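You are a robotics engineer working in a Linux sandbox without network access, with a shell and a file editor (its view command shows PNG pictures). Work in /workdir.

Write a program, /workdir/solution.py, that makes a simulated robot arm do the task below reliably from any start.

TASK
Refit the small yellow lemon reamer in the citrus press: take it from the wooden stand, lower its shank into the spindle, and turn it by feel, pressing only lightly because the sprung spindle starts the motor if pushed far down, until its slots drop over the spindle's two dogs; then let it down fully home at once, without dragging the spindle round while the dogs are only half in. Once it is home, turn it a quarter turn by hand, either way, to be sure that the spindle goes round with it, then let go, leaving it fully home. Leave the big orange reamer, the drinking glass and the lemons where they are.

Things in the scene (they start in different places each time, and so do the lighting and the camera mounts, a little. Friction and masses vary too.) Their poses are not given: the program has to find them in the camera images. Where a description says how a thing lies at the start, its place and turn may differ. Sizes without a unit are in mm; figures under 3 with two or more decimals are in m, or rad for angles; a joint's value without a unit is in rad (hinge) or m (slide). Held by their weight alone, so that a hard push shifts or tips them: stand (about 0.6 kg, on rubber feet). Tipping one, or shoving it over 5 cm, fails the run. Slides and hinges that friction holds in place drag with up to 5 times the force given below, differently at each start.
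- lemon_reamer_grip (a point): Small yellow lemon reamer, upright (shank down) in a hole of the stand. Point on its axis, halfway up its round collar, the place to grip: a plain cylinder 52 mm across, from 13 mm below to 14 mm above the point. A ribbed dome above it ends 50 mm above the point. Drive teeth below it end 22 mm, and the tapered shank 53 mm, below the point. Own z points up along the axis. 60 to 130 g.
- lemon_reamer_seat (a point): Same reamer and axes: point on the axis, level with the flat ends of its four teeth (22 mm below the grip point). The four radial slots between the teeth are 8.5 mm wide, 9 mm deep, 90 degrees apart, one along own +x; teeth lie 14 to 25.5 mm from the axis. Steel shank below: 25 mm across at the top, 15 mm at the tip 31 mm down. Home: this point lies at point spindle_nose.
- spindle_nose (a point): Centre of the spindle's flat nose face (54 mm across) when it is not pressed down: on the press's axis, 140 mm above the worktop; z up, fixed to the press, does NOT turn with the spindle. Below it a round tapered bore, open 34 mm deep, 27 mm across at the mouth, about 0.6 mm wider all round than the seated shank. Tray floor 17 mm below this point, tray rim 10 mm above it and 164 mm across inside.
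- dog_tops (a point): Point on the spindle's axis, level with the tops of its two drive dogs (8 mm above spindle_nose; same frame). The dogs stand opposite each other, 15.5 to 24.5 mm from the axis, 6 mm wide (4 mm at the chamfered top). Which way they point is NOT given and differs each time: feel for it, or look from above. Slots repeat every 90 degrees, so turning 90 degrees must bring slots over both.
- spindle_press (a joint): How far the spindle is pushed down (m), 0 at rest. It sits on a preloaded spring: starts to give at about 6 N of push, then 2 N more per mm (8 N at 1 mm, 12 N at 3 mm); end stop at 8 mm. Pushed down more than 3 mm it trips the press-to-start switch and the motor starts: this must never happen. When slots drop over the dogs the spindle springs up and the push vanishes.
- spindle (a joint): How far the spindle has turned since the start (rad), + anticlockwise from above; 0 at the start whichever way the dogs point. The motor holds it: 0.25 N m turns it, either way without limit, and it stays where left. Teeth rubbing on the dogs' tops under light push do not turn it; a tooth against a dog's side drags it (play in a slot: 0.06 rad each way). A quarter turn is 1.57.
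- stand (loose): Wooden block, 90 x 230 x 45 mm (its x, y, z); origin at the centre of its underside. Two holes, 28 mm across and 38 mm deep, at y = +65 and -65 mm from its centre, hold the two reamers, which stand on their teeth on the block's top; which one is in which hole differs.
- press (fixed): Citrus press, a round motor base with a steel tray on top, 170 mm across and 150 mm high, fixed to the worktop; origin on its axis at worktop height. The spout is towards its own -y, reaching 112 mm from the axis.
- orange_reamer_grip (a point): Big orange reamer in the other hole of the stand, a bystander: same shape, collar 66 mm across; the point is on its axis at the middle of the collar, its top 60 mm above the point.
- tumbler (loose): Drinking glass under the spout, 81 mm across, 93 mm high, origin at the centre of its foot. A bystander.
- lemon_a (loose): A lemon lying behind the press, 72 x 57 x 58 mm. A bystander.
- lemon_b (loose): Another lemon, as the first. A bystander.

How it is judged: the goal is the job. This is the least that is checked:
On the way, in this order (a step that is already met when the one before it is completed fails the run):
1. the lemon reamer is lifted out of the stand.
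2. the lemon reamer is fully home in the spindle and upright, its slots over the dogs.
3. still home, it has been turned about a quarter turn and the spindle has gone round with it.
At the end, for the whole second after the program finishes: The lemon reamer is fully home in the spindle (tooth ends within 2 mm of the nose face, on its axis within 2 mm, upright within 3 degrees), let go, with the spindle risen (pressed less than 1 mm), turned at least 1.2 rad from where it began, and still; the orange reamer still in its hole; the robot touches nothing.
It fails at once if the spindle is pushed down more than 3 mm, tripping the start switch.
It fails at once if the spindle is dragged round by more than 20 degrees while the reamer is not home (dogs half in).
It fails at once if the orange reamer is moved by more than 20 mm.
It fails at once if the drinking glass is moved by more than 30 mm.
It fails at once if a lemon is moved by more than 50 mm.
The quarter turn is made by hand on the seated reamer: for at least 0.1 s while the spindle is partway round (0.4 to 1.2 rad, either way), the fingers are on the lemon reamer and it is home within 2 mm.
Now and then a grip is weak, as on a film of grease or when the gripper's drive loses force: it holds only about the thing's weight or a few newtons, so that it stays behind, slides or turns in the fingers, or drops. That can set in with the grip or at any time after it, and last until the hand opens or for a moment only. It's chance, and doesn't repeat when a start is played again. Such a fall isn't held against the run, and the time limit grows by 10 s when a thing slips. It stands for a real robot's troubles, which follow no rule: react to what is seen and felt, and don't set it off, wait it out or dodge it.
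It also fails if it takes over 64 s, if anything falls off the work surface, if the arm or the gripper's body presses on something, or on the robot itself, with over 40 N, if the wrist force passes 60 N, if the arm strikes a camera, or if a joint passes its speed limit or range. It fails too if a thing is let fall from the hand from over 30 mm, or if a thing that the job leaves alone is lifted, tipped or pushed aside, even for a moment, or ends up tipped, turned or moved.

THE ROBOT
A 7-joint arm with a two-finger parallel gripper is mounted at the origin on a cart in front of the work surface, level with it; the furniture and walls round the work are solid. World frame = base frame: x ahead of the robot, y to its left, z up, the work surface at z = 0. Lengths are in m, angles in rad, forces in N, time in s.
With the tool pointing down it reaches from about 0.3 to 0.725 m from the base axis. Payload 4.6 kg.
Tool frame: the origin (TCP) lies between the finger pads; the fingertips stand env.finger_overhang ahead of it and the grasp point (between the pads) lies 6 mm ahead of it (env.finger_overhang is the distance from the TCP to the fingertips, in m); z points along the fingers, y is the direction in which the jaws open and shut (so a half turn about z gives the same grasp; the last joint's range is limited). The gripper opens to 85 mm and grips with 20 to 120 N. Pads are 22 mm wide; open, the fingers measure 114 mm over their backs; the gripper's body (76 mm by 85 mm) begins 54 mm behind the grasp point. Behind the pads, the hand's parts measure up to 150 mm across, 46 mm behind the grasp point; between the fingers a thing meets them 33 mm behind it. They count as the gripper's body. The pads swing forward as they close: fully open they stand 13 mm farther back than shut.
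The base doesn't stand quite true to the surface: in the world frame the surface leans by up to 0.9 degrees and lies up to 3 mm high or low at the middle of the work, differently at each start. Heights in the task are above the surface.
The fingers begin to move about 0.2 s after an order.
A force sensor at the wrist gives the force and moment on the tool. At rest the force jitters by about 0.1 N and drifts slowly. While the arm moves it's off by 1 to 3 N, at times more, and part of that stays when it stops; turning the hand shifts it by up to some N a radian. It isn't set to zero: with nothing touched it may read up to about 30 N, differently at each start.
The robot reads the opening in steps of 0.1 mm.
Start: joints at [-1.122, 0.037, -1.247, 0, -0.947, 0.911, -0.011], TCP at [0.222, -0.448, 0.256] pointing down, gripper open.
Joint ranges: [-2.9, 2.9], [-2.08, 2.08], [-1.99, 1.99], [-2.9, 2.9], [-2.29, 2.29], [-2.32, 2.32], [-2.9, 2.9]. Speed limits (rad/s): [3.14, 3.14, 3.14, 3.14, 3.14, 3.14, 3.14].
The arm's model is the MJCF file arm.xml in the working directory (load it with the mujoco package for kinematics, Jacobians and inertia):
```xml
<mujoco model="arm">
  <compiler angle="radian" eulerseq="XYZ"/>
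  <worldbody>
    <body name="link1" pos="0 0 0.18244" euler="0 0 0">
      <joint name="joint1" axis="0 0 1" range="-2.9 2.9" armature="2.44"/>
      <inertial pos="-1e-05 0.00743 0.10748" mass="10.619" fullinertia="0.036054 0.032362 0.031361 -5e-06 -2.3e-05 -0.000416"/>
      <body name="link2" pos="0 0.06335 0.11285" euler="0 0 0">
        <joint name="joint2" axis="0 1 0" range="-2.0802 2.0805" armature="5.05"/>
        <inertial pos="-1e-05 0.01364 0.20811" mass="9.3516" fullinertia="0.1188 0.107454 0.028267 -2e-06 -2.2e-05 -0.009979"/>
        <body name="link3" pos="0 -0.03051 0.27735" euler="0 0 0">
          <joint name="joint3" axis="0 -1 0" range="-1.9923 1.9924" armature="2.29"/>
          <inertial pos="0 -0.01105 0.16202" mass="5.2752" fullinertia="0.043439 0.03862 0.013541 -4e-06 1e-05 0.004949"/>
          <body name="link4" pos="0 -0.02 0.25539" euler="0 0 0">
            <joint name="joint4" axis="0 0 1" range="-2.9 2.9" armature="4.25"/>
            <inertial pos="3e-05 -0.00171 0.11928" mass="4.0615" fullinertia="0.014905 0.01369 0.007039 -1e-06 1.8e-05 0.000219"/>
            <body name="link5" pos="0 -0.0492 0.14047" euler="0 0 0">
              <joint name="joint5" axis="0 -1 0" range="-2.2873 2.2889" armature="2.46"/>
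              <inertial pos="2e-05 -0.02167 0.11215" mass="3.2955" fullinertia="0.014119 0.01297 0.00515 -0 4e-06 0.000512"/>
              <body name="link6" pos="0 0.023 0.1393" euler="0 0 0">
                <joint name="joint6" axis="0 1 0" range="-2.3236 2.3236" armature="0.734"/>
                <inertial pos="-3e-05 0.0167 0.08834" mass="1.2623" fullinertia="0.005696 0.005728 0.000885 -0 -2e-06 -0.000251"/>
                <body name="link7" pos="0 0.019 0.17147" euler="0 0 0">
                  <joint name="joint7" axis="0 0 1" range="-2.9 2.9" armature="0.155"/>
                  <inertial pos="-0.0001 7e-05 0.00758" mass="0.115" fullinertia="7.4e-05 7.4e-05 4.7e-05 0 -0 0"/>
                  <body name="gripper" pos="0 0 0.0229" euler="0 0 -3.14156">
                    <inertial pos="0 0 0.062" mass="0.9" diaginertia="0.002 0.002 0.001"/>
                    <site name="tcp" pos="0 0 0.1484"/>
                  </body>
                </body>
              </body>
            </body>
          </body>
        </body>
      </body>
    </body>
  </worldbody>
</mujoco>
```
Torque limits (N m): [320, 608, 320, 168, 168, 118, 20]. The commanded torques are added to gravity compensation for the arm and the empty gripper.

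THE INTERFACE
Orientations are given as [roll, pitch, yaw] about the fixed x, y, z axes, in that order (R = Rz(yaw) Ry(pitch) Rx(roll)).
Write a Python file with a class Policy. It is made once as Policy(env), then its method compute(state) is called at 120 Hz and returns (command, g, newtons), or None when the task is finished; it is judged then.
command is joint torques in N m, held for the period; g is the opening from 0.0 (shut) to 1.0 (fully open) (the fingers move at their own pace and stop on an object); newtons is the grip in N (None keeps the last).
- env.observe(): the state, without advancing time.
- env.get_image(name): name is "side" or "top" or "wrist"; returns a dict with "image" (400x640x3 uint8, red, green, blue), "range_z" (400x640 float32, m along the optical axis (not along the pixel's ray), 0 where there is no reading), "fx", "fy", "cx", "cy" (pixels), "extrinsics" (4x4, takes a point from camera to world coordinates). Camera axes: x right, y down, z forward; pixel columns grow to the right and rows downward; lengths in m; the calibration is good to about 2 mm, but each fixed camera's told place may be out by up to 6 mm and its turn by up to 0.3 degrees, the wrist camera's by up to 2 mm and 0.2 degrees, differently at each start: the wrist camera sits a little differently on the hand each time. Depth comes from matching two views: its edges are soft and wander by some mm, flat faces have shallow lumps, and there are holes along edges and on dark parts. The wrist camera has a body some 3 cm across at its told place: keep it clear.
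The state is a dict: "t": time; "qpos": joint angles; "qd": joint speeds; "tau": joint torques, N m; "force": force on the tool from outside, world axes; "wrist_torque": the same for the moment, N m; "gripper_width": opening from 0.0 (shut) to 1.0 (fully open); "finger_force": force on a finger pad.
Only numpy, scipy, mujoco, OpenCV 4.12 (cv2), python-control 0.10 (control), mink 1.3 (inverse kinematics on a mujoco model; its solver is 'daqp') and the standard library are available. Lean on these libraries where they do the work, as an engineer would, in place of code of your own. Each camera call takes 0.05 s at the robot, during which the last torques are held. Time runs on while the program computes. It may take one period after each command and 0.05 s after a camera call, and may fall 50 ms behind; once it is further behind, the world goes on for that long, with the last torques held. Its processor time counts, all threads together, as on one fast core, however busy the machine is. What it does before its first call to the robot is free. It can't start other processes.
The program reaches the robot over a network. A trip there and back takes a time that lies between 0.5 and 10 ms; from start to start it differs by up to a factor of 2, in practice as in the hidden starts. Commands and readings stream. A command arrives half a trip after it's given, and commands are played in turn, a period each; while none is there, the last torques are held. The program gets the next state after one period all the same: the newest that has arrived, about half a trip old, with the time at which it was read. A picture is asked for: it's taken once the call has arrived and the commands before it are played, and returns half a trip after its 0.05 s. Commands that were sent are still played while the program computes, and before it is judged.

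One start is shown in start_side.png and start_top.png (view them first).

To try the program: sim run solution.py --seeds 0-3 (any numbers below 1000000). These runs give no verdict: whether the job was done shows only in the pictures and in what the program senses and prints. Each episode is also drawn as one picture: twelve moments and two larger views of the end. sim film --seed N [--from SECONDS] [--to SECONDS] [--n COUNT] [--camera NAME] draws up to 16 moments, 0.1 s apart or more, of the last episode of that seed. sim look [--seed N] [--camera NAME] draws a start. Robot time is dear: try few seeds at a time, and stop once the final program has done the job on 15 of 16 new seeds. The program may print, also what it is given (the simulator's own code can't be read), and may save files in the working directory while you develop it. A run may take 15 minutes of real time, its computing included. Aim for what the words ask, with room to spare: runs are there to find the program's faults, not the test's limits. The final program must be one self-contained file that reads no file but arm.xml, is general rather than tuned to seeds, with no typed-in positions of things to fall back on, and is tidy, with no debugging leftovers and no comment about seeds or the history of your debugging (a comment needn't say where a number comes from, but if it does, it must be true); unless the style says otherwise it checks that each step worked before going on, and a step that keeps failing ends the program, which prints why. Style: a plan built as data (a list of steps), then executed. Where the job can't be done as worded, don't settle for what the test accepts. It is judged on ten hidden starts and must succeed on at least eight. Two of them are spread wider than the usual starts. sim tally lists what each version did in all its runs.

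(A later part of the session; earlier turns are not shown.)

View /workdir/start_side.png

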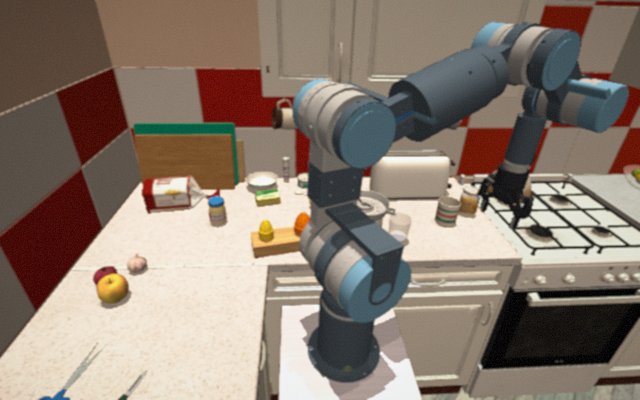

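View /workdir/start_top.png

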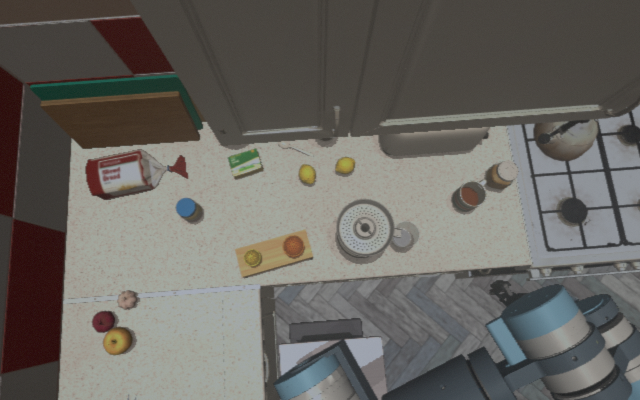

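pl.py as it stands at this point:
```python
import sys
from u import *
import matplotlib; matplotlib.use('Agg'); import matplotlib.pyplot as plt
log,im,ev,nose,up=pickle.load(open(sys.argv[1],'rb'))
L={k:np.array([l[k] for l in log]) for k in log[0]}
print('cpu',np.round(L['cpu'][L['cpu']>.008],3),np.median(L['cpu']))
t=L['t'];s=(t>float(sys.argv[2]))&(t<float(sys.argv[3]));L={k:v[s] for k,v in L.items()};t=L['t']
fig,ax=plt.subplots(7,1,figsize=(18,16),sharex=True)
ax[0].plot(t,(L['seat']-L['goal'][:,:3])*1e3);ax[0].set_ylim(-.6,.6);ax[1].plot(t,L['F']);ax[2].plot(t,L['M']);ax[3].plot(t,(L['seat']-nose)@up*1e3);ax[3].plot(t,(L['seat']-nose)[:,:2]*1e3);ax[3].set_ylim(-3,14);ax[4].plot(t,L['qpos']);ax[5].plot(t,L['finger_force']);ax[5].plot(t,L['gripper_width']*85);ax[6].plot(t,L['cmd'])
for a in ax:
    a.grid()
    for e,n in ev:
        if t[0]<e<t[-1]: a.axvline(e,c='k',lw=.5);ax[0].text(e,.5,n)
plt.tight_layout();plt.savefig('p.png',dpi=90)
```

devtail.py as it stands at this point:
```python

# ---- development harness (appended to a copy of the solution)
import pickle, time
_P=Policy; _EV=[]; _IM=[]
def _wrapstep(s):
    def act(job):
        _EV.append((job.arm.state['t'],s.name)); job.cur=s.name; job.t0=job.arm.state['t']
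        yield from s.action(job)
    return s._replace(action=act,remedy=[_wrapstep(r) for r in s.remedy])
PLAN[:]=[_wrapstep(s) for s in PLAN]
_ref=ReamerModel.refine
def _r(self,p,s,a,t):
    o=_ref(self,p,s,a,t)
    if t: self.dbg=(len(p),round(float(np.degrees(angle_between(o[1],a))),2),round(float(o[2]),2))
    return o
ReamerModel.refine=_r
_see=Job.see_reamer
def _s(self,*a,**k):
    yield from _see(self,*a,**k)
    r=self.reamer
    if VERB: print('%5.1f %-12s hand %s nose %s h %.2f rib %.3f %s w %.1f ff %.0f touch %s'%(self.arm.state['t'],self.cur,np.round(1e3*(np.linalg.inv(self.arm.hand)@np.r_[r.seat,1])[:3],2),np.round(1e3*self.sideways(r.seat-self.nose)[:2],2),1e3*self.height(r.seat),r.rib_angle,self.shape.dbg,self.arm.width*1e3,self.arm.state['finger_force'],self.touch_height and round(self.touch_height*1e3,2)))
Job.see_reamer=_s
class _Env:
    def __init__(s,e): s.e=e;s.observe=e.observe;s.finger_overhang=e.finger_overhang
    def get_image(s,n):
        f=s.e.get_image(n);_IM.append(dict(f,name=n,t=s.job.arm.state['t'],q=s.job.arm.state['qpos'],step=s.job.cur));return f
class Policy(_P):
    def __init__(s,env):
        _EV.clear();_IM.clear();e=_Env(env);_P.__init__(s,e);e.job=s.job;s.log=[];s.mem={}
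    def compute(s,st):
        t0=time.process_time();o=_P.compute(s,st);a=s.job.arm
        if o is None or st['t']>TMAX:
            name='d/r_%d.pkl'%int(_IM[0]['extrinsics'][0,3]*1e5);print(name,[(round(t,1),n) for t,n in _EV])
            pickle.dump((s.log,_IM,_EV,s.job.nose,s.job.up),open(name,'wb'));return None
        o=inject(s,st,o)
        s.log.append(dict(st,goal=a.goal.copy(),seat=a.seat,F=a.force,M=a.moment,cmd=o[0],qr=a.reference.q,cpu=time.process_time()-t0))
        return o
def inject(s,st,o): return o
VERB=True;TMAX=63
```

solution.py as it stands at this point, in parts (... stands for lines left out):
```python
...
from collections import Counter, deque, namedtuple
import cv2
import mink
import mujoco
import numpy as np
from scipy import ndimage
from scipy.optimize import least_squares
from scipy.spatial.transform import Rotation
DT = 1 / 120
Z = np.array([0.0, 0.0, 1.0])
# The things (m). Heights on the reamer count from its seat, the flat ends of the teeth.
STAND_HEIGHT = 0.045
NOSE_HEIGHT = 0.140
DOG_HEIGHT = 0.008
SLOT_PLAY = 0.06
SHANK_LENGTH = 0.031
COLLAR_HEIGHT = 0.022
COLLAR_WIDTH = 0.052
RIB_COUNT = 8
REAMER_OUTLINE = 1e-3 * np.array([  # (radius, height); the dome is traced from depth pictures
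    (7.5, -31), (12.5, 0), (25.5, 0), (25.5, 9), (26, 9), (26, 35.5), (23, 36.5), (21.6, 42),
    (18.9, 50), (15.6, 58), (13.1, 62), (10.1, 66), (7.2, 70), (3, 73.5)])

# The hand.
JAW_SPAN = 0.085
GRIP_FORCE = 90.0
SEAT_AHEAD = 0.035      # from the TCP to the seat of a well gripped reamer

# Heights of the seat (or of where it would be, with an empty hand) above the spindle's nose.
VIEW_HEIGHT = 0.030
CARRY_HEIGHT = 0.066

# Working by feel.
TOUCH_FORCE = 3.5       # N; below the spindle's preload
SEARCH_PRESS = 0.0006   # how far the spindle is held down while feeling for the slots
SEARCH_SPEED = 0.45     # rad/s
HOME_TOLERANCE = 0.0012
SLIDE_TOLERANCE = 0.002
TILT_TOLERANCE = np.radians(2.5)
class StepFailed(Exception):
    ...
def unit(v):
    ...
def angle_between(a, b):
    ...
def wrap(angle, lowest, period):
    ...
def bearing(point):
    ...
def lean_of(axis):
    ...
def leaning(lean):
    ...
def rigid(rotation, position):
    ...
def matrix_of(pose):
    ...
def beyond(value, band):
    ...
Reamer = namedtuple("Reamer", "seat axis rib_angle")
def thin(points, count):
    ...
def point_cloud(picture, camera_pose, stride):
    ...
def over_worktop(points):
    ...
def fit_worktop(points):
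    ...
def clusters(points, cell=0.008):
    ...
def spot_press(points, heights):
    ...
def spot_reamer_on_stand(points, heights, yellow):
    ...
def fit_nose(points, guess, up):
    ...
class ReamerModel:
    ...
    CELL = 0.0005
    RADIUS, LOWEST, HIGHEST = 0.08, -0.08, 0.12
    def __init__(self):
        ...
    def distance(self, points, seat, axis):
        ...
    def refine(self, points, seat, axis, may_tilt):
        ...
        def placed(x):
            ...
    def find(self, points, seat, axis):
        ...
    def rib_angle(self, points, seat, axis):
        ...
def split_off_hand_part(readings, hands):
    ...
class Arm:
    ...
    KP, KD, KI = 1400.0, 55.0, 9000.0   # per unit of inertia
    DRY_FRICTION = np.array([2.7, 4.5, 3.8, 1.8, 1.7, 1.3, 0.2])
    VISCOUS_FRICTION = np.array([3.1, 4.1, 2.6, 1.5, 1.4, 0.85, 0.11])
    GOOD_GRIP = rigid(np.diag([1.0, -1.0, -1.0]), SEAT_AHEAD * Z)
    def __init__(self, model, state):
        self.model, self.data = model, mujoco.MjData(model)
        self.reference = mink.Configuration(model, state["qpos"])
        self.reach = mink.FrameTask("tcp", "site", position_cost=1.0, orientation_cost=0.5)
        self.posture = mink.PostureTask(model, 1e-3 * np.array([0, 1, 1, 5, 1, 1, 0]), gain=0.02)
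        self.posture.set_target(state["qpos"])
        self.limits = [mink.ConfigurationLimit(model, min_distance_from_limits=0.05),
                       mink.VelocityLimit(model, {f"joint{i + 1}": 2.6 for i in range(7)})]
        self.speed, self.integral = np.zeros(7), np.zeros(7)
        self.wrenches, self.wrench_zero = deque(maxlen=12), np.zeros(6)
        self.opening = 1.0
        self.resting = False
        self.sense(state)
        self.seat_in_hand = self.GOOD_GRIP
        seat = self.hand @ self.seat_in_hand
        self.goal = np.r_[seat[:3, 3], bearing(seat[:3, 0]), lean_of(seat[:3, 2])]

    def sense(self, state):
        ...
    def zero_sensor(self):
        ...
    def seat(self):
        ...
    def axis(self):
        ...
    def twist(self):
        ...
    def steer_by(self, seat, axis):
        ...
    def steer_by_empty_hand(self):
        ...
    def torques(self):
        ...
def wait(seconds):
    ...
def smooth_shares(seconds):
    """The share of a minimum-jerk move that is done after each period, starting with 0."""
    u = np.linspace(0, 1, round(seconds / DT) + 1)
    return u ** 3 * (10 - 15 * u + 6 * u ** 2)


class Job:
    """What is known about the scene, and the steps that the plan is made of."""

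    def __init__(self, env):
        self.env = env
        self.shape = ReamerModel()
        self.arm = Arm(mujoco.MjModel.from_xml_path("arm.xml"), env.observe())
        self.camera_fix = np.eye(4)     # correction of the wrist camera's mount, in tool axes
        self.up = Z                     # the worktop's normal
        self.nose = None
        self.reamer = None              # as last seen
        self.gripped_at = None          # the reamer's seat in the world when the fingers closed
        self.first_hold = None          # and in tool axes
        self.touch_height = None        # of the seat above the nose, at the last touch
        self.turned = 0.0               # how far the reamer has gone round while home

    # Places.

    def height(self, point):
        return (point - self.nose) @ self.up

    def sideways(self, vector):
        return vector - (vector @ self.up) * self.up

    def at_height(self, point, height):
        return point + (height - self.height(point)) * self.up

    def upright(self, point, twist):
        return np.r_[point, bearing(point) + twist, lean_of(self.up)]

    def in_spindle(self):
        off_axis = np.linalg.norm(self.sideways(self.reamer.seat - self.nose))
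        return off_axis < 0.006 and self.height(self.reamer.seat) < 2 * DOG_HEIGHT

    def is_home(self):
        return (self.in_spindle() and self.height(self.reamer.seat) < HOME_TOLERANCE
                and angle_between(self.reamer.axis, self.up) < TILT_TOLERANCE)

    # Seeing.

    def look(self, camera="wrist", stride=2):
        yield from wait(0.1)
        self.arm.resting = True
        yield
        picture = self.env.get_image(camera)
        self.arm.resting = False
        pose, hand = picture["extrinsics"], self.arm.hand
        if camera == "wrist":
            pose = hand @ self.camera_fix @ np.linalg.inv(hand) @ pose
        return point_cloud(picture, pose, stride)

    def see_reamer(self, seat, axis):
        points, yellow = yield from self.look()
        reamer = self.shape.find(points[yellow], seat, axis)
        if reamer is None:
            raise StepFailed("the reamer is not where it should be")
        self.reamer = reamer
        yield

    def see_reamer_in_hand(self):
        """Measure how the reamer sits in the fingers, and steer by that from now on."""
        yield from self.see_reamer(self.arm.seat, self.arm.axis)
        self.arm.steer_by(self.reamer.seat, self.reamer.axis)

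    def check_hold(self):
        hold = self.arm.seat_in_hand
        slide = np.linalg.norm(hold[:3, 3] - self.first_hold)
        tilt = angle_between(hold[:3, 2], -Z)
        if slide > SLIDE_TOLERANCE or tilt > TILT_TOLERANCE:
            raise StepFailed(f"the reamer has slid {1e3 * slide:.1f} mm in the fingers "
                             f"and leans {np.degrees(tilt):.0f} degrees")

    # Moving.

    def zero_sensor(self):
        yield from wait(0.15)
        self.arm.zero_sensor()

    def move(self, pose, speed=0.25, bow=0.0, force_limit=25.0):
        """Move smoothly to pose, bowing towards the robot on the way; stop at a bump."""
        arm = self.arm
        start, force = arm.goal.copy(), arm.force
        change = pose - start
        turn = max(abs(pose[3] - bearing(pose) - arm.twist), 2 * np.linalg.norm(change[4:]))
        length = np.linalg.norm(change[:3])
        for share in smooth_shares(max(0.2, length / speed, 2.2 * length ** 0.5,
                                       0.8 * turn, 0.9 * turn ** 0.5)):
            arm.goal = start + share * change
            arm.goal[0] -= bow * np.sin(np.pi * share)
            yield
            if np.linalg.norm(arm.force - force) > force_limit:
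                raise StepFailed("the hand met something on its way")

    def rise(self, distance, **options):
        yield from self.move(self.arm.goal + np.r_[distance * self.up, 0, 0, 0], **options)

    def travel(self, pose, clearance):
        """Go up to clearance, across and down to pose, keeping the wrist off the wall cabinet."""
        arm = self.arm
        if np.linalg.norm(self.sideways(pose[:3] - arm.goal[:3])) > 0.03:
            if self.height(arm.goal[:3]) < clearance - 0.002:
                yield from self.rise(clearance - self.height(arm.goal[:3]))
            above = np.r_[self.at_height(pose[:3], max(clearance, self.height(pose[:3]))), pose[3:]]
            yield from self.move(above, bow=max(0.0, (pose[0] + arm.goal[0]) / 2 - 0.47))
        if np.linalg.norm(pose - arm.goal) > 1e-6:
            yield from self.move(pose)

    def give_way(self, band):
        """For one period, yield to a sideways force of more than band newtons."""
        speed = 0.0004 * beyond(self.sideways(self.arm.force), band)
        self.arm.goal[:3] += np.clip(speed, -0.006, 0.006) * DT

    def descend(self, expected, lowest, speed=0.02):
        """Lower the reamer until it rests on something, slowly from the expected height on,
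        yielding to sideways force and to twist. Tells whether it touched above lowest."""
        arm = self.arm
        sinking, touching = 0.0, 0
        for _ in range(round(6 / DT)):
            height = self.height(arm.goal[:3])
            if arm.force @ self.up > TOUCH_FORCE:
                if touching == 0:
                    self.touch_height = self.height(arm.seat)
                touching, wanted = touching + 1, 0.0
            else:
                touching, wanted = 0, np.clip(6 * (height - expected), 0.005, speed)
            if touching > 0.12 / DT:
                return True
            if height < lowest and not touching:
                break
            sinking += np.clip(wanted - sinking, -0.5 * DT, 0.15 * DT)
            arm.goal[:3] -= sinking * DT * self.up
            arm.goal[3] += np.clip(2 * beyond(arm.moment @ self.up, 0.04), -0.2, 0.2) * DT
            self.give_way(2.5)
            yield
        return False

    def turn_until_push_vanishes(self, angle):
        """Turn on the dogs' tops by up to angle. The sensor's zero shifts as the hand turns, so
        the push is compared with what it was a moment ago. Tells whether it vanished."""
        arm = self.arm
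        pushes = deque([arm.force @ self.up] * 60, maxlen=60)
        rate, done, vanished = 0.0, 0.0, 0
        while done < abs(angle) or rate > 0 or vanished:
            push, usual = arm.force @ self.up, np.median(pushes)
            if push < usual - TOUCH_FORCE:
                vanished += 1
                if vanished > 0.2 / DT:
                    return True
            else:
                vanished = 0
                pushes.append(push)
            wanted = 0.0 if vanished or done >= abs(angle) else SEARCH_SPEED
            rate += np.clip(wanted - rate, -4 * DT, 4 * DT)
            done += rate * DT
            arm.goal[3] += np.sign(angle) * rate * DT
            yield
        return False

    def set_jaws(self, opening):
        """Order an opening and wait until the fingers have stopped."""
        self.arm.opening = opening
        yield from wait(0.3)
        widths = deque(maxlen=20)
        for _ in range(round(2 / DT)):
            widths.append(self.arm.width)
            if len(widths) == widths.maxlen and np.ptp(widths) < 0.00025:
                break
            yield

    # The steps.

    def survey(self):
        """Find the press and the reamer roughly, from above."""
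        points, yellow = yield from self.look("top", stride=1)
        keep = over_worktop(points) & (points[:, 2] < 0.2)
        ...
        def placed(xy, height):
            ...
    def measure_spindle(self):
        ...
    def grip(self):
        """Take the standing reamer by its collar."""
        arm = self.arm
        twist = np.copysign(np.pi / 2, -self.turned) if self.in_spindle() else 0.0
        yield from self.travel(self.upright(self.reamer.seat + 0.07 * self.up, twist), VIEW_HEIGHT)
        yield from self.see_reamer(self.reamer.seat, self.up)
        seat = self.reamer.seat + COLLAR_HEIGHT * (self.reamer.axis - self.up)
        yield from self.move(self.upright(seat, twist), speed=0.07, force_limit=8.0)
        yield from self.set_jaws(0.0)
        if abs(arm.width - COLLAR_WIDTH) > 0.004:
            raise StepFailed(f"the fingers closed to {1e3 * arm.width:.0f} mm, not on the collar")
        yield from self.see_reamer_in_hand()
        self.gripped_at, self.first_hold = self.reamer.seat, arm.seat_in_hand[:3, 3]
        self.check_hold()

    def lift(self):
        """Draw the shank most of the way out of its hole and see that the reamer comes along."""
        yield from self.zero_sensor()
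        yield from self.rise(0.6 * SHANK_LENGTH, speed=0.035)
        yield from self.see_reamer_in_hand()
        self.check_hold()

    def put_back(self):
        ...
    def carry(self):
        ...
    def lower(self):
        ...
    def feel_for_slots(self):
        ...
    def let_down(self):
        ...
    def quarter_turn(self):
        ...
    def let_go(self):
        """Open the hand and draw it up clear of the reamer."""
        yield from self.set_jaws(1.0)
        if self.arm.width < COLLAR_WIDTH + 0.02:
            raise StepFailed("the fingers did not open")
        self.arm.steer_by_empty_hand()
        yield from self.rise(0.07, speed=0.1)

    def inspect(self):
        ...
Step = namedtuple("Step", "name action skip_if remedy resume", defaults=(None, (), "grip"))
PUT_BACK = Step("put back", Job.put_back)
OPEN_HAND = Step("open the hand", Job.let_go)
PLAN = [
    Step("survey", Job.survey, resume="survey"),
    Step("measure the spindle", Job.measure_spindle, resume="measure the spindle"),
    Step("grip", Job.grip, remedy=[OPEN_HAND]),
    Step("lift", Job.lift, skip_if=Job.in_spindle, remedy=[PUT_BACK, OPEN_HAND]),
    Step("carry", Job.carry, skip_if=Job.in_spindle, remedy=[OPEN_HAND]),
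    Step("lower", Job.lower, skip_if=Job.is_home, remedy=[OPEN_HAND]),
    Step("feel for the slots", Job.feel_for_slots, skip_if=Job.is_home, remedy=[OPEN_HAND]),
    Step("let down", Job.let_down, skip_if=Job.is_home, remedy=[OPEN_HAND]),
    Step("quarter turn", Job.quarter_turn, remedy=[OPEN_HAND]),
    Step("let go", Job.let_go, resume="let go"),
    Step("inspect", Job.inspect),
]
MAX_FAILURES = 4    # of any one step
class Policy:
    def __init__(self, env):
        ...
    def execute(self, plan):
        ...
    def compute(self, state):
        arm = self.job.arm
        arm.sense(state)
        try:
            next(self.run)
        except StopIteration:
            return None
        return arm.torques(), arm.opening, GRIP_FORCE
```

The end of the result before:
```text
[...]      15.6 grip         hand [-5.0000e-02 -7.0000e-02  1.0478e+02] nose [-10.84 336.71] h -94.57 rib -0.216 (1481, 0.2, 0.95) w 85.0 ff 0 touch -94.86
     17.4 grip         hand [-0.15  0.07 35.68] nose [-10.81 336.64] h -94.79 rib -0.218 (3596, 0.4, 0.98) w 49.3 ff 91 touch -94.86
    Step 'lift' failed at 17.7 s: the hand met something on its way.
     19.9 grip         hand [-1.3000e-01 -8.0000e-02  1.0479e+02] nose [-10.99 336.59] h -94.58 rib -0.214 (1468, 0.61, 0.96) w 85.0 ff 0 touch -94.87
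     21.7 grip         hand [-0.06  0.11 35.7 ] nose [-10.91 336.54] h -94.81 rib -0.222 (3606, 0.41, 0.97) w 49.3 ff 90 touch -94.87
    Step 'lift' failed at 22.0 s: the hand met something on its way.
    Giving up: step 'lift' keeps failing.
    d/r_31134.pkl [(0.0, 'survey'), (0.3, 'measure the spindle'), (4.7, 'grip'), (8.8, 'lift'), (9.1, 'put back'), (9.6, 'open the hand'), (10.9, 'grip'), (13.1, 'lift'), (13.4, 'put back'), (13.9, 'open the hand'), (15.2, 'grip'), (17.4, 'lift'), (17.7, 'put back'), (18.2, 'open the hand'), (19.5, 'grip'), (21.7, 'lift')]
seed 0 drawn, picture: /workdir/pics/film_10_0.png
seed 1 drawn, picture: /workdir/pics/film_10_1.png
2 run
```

```bash
cd /workdir; python pl.py d/r_29463.pkl 6.5 12
```

View /workdir/p.png

```text
cpu [0.055 0.023 0.02  0.014 0.015 0.018 0.014 0.017 0.014 0.015 0.016 0.02 ] 0.0
```

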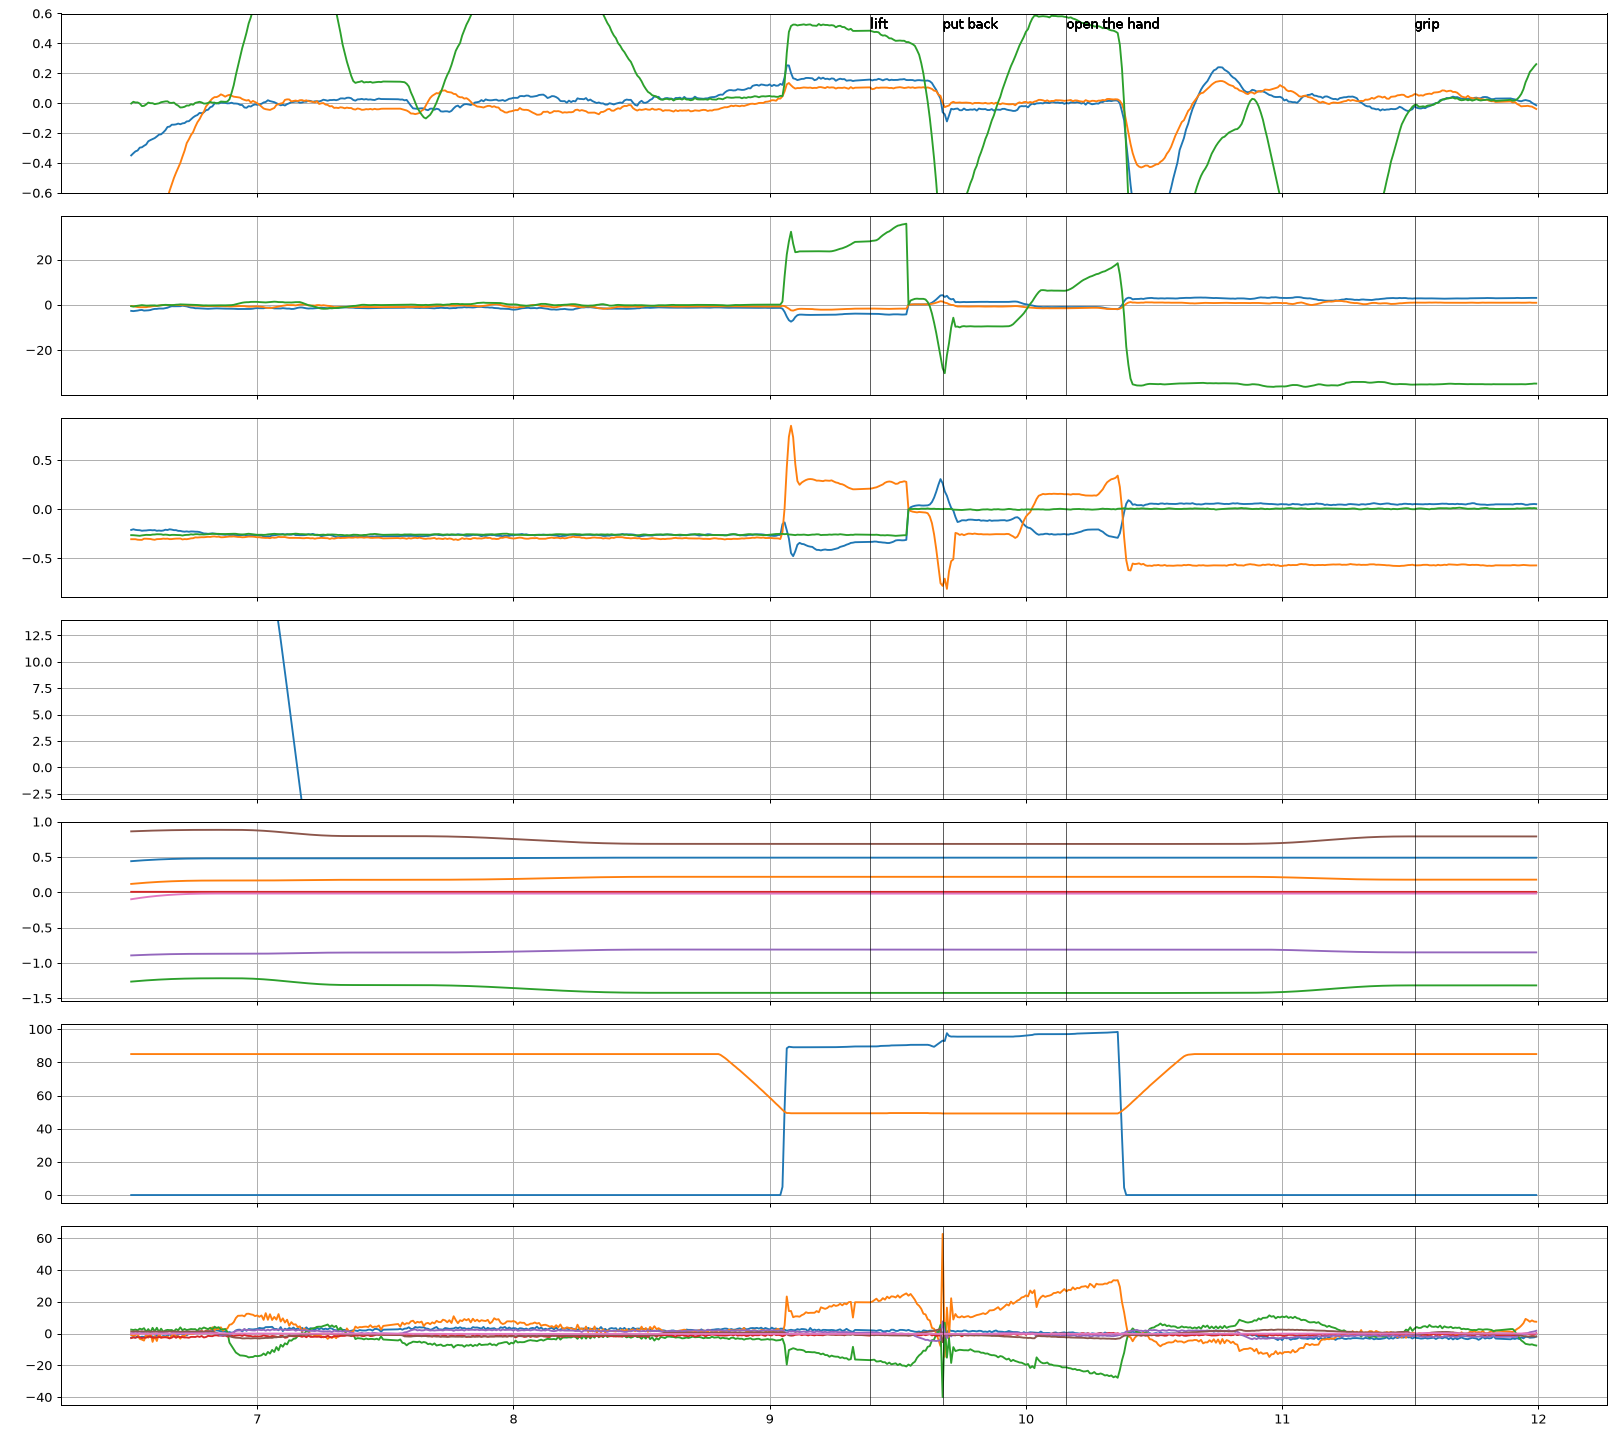

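```bash
cd /workdir; python - <<'E'
s=open('solution.py').read()
s=s.replace("GRIP_FORCE = 90.0\n","GENTLE_GRIP, FIRM_GRIP = 20.0, 90.0\n")
s=s.replace("        self.opening = 1.0\n","        self.opening, self.grip_force = 1.0, GENTLE_GRIP\n")
s=s.replace("arm.opening, GRIP_FORCE","arm.opening, arm.grip_force")
a=s.index("    def set_jaws");b=s.index("    # The steps.")
s=s[:a]+'''    def close_on_collar(self):
        """Close gently, then squeeze. The pads swing forward as they do, so the arm gives way."""
        arm = self.arm
        arm.opening, arm.grip_force = 0.0, GENTLE_GRIP
        yield from self.zero_sensor()
        for seconds in np.arange(0, 1.4, DT):
            arm.grip_force = np.interp(seconds, [0.4, 1.0], [GENTLE_GRIP, FIRM_GRIP])
            arm.goal[:3] += np.clip(0.0006 * beyond(arm.force, 1.0), -0.008, 0.008) * DT
            yield
        if abs(arm.width - SQUEEZED_WIDTH) > 0.003:
            raise StepFailed(f"the fingers closed to {1e3 * arm.width:.0f} mm, not on the collar")

    def open_jaws(self):
        self.arm.opening = 1.0
        for _ in wait(2.0):
            if self.arm.width > JAW_SPAN - 0.003:
                return
            yield
        raise StepFailed("the fingers did not open")

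'''+s[b:]
s=s.replace("COLLAR_WIDTH = 0.052\n","")
s=s.replace("JAW_SPAN = 0.085\n","JAW_SPAN = 0.085\nSQUEEZED_WIDTH = 0.050  # the opening that is read with the pads pressed onto the collar\n")
s=s.replace('''        yield from self.set_jaws(0.0)
        if abs(arm.width - COLLAR_WIDTH) > 0.004:
            raise StepFailed(f"the fingers closed to {1e3 * arm.width:.0f} mm, not on the collar")
''','''        yield from self.close_on_collar()
''')
s=s.replace('''        yield from self.set_jaws(1.0)
        if self.arm.width < COLLAR_WIDTH + 0.02:
            raise StepFailed("the fingers did not open")
''','''        yield from self.open_jaws()
''')
s=s.replace('''comes along."""
        yield from self.zero_sensor()
''','''comes along."""
''')
open('solution.py','w').write(s)
E
sed -i 's/^import pickle, time/import pickle, time; np.set_printoptions(suppress=True)/' devtail.py
cat solution.py devtail.py > dev.py; sim run dev.py --seeds 0-1;  python pl.py d/r_29463.pkl 8 40
```

View /workdir/p.png

```text
seed 0: ran (25.18 s, 0.12 s of it while the program computed)
  peaks (forces smoothed over 0.04 s; joint_speed as a share of its limit): {'wrist_N': 5.8, 'joint_speed': 0.74}
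  printed:
      7.5 grip         hand [  0.29  -4.76 108.12] nose [-73.37 460.53] h -94.32 rib 0.336 (1382, 0.52, 0.98) w 85.0 ff 0 touch None
     10.3 grip         hand [-0.09  0.11 35.8 ] nose [-73.29 460.37] h -94.26 rib 0.325 (3561, 0.39, 0.99) w 49.2 ff 93 touch None
     11.0 lift         hand [-0.13  0.11 35.74] nose [-73.33 460.37] h -75.63 rib 0.325 (3565, 0.39, 0.98) w 49.2 ff 93 touch None
     13.9 carry        hand [-0.07 -0.01 35.84] nose [ 0.17 -0.13] h 65.91 rib 0.264 (3497, 0.25, 0.98) w 49.2 ff 93 touch None
     18.3 lower        hand [-0.08  0.01 35.72] nose [0.   0.02] h 0.25 rib 0.280 (3516, 0.57, 0.99) w 49.2 ff 93 touch 0.13
     19.8 quarter turn hand [-0.08  0.12 35.83] nose [-0.15 -0.  ] h 0.06 rib 0.046 (3512, 0.54, 0.99) w 49.2 ff 94 touch 0.13
     21.0 quarter turn hand [-0.1   0.17 35.89] nose [-0.13 -0.06] h 0.02 rib -0.210 (3521, 0.32, 0.99) w 49.2 ff 94 touch 0.13
     22.1 quarter turn hand [-0.14 -0.03 35.84] nose [-0.04  0.06] h 0.08 rib 0.340 (3518, 0.31, 1.0) w 49.2 ff 94 touch 0.13
     23.8 inspect      hand [ -0.27   0.18 105.82] nose [-0.08 -0.1 ] h 0.18 rib 0.312 (1365, 0.65, 0.99) w 85.0 ff 0 touch 0.13
    Done: the reamer is home (+0.2 mm) and has turned +1.63 rad with the spindle.
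    d/r_29463.pkl [(0.0, 'survey'), (0.3, 'measure the spindle'), (5.0, 'grip'), (10.3, 'lift'), (11.0, 'carry'), (14.2, 'lower'), (18.3, 'quarter turn'), (22.4, 'let go'), (23.6, 'inspect')]
seed 1: ran (25.24 s, 0.09 s of it while the program computed)
  peaks (forces smoothed over 0.04 s; joint_speed as a share of its limit): {'wrist_N': 6.77, 'joint_speed': 0.74}
  printed:
      7.1 grip         hand [  2.86   8.03 100.36] nose [-10.6  336.86] h -94.53 rib -0.214 (1556, 0.49, 0.95) w 85.0 ff 0 touch None
      9.7 grip         hand [-0.   -0.02 35.94] nose [-10.63 336.98] h -94.65 rib -0.233 (3584, 0.64, 0.98) w 49.2 ff 93 touch None
     10.4 lift         hand [-0.09  0.05 35.91] nose [-10.84 336.91] h -76.08 rib -0.224 (3574, 0.2, 0.96) w 49.2 ff 93 touch None
     12.8 carry        hand [ 0.01  0.07 35.99] nose [-0.09 -0.08] h 65.89 rib -0.170 (3453, 0.52, 0.99) w 49.2 ff 93 touch None
     15.6 lower        hand [-0.07  0.09 35.82] nose [0.06 0.07] h 7.87 rib -0.173 (3481, 0.7, 0.99) w 49.2 ff 93 touch 7.71
     18.4 let down     hand [-0.06  0.05 35.91] nose [0.05 0.08] h -0.17 rib 0.018 (3477, 0.35, 0.99) w 49.2 ff 94 touch -0.08
     19.9 quarter turn hand [ 0.    0.04 35.91] nose [ 0.09 -0.  ] h 0.20 rib -0.230 (3476, 0.72, 0.99) w 49.2 ff 93 touch -0.08
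     21.1 quarter turn hand [-0.04  0.02 35.91] nose [0.03 0.09] h 0.22 rib 0.315 (3485, 0.65, 0.99) w 49.2 ff 93 touch -0.08
     22.2 quarter turn hand [-0.07 -0.02 35.83] nose [0.   0.13] h 0.32 rib 0.073 (3478, 0.42, 0.99) w 49.2 ff 94 touch -0.08
     23.9 inspect      hand [ -0.21  -0.02 106.07] nose [-0.2   0.19] h 0.07 rib 0.054 (1359, 0.52, 0.99) w 85.0 ff 0 touch -0.08
    Done: the reamer is home (+0.1 mm) and has turned +1.63 rad with the spindle.
    d/r_31134.pkl [(0.0, 'survey'), (0.3, 'measure the spindle'), (4.7, 'grip'), (9.7, 'lift'), (10.4, 'carry'), (13.2, 'lower'), (15.6, 'feel for the slots'), (17.0, 'let down'), (18.4, 'quarter turn'), (22.5, 'let go'), (23.7, 'inspect')]
seed 0 drawn, picture: /workdir/pics/film_12_0.png
seed 1 drawn, picture: /workdir/pics/film_12_1.png
2 run
cpu [0.05  0.017 0.018 0.015 0.018 0.021 0.018 0.015 0.017 0.015 0.015 0.015 0.019] 0.0
```

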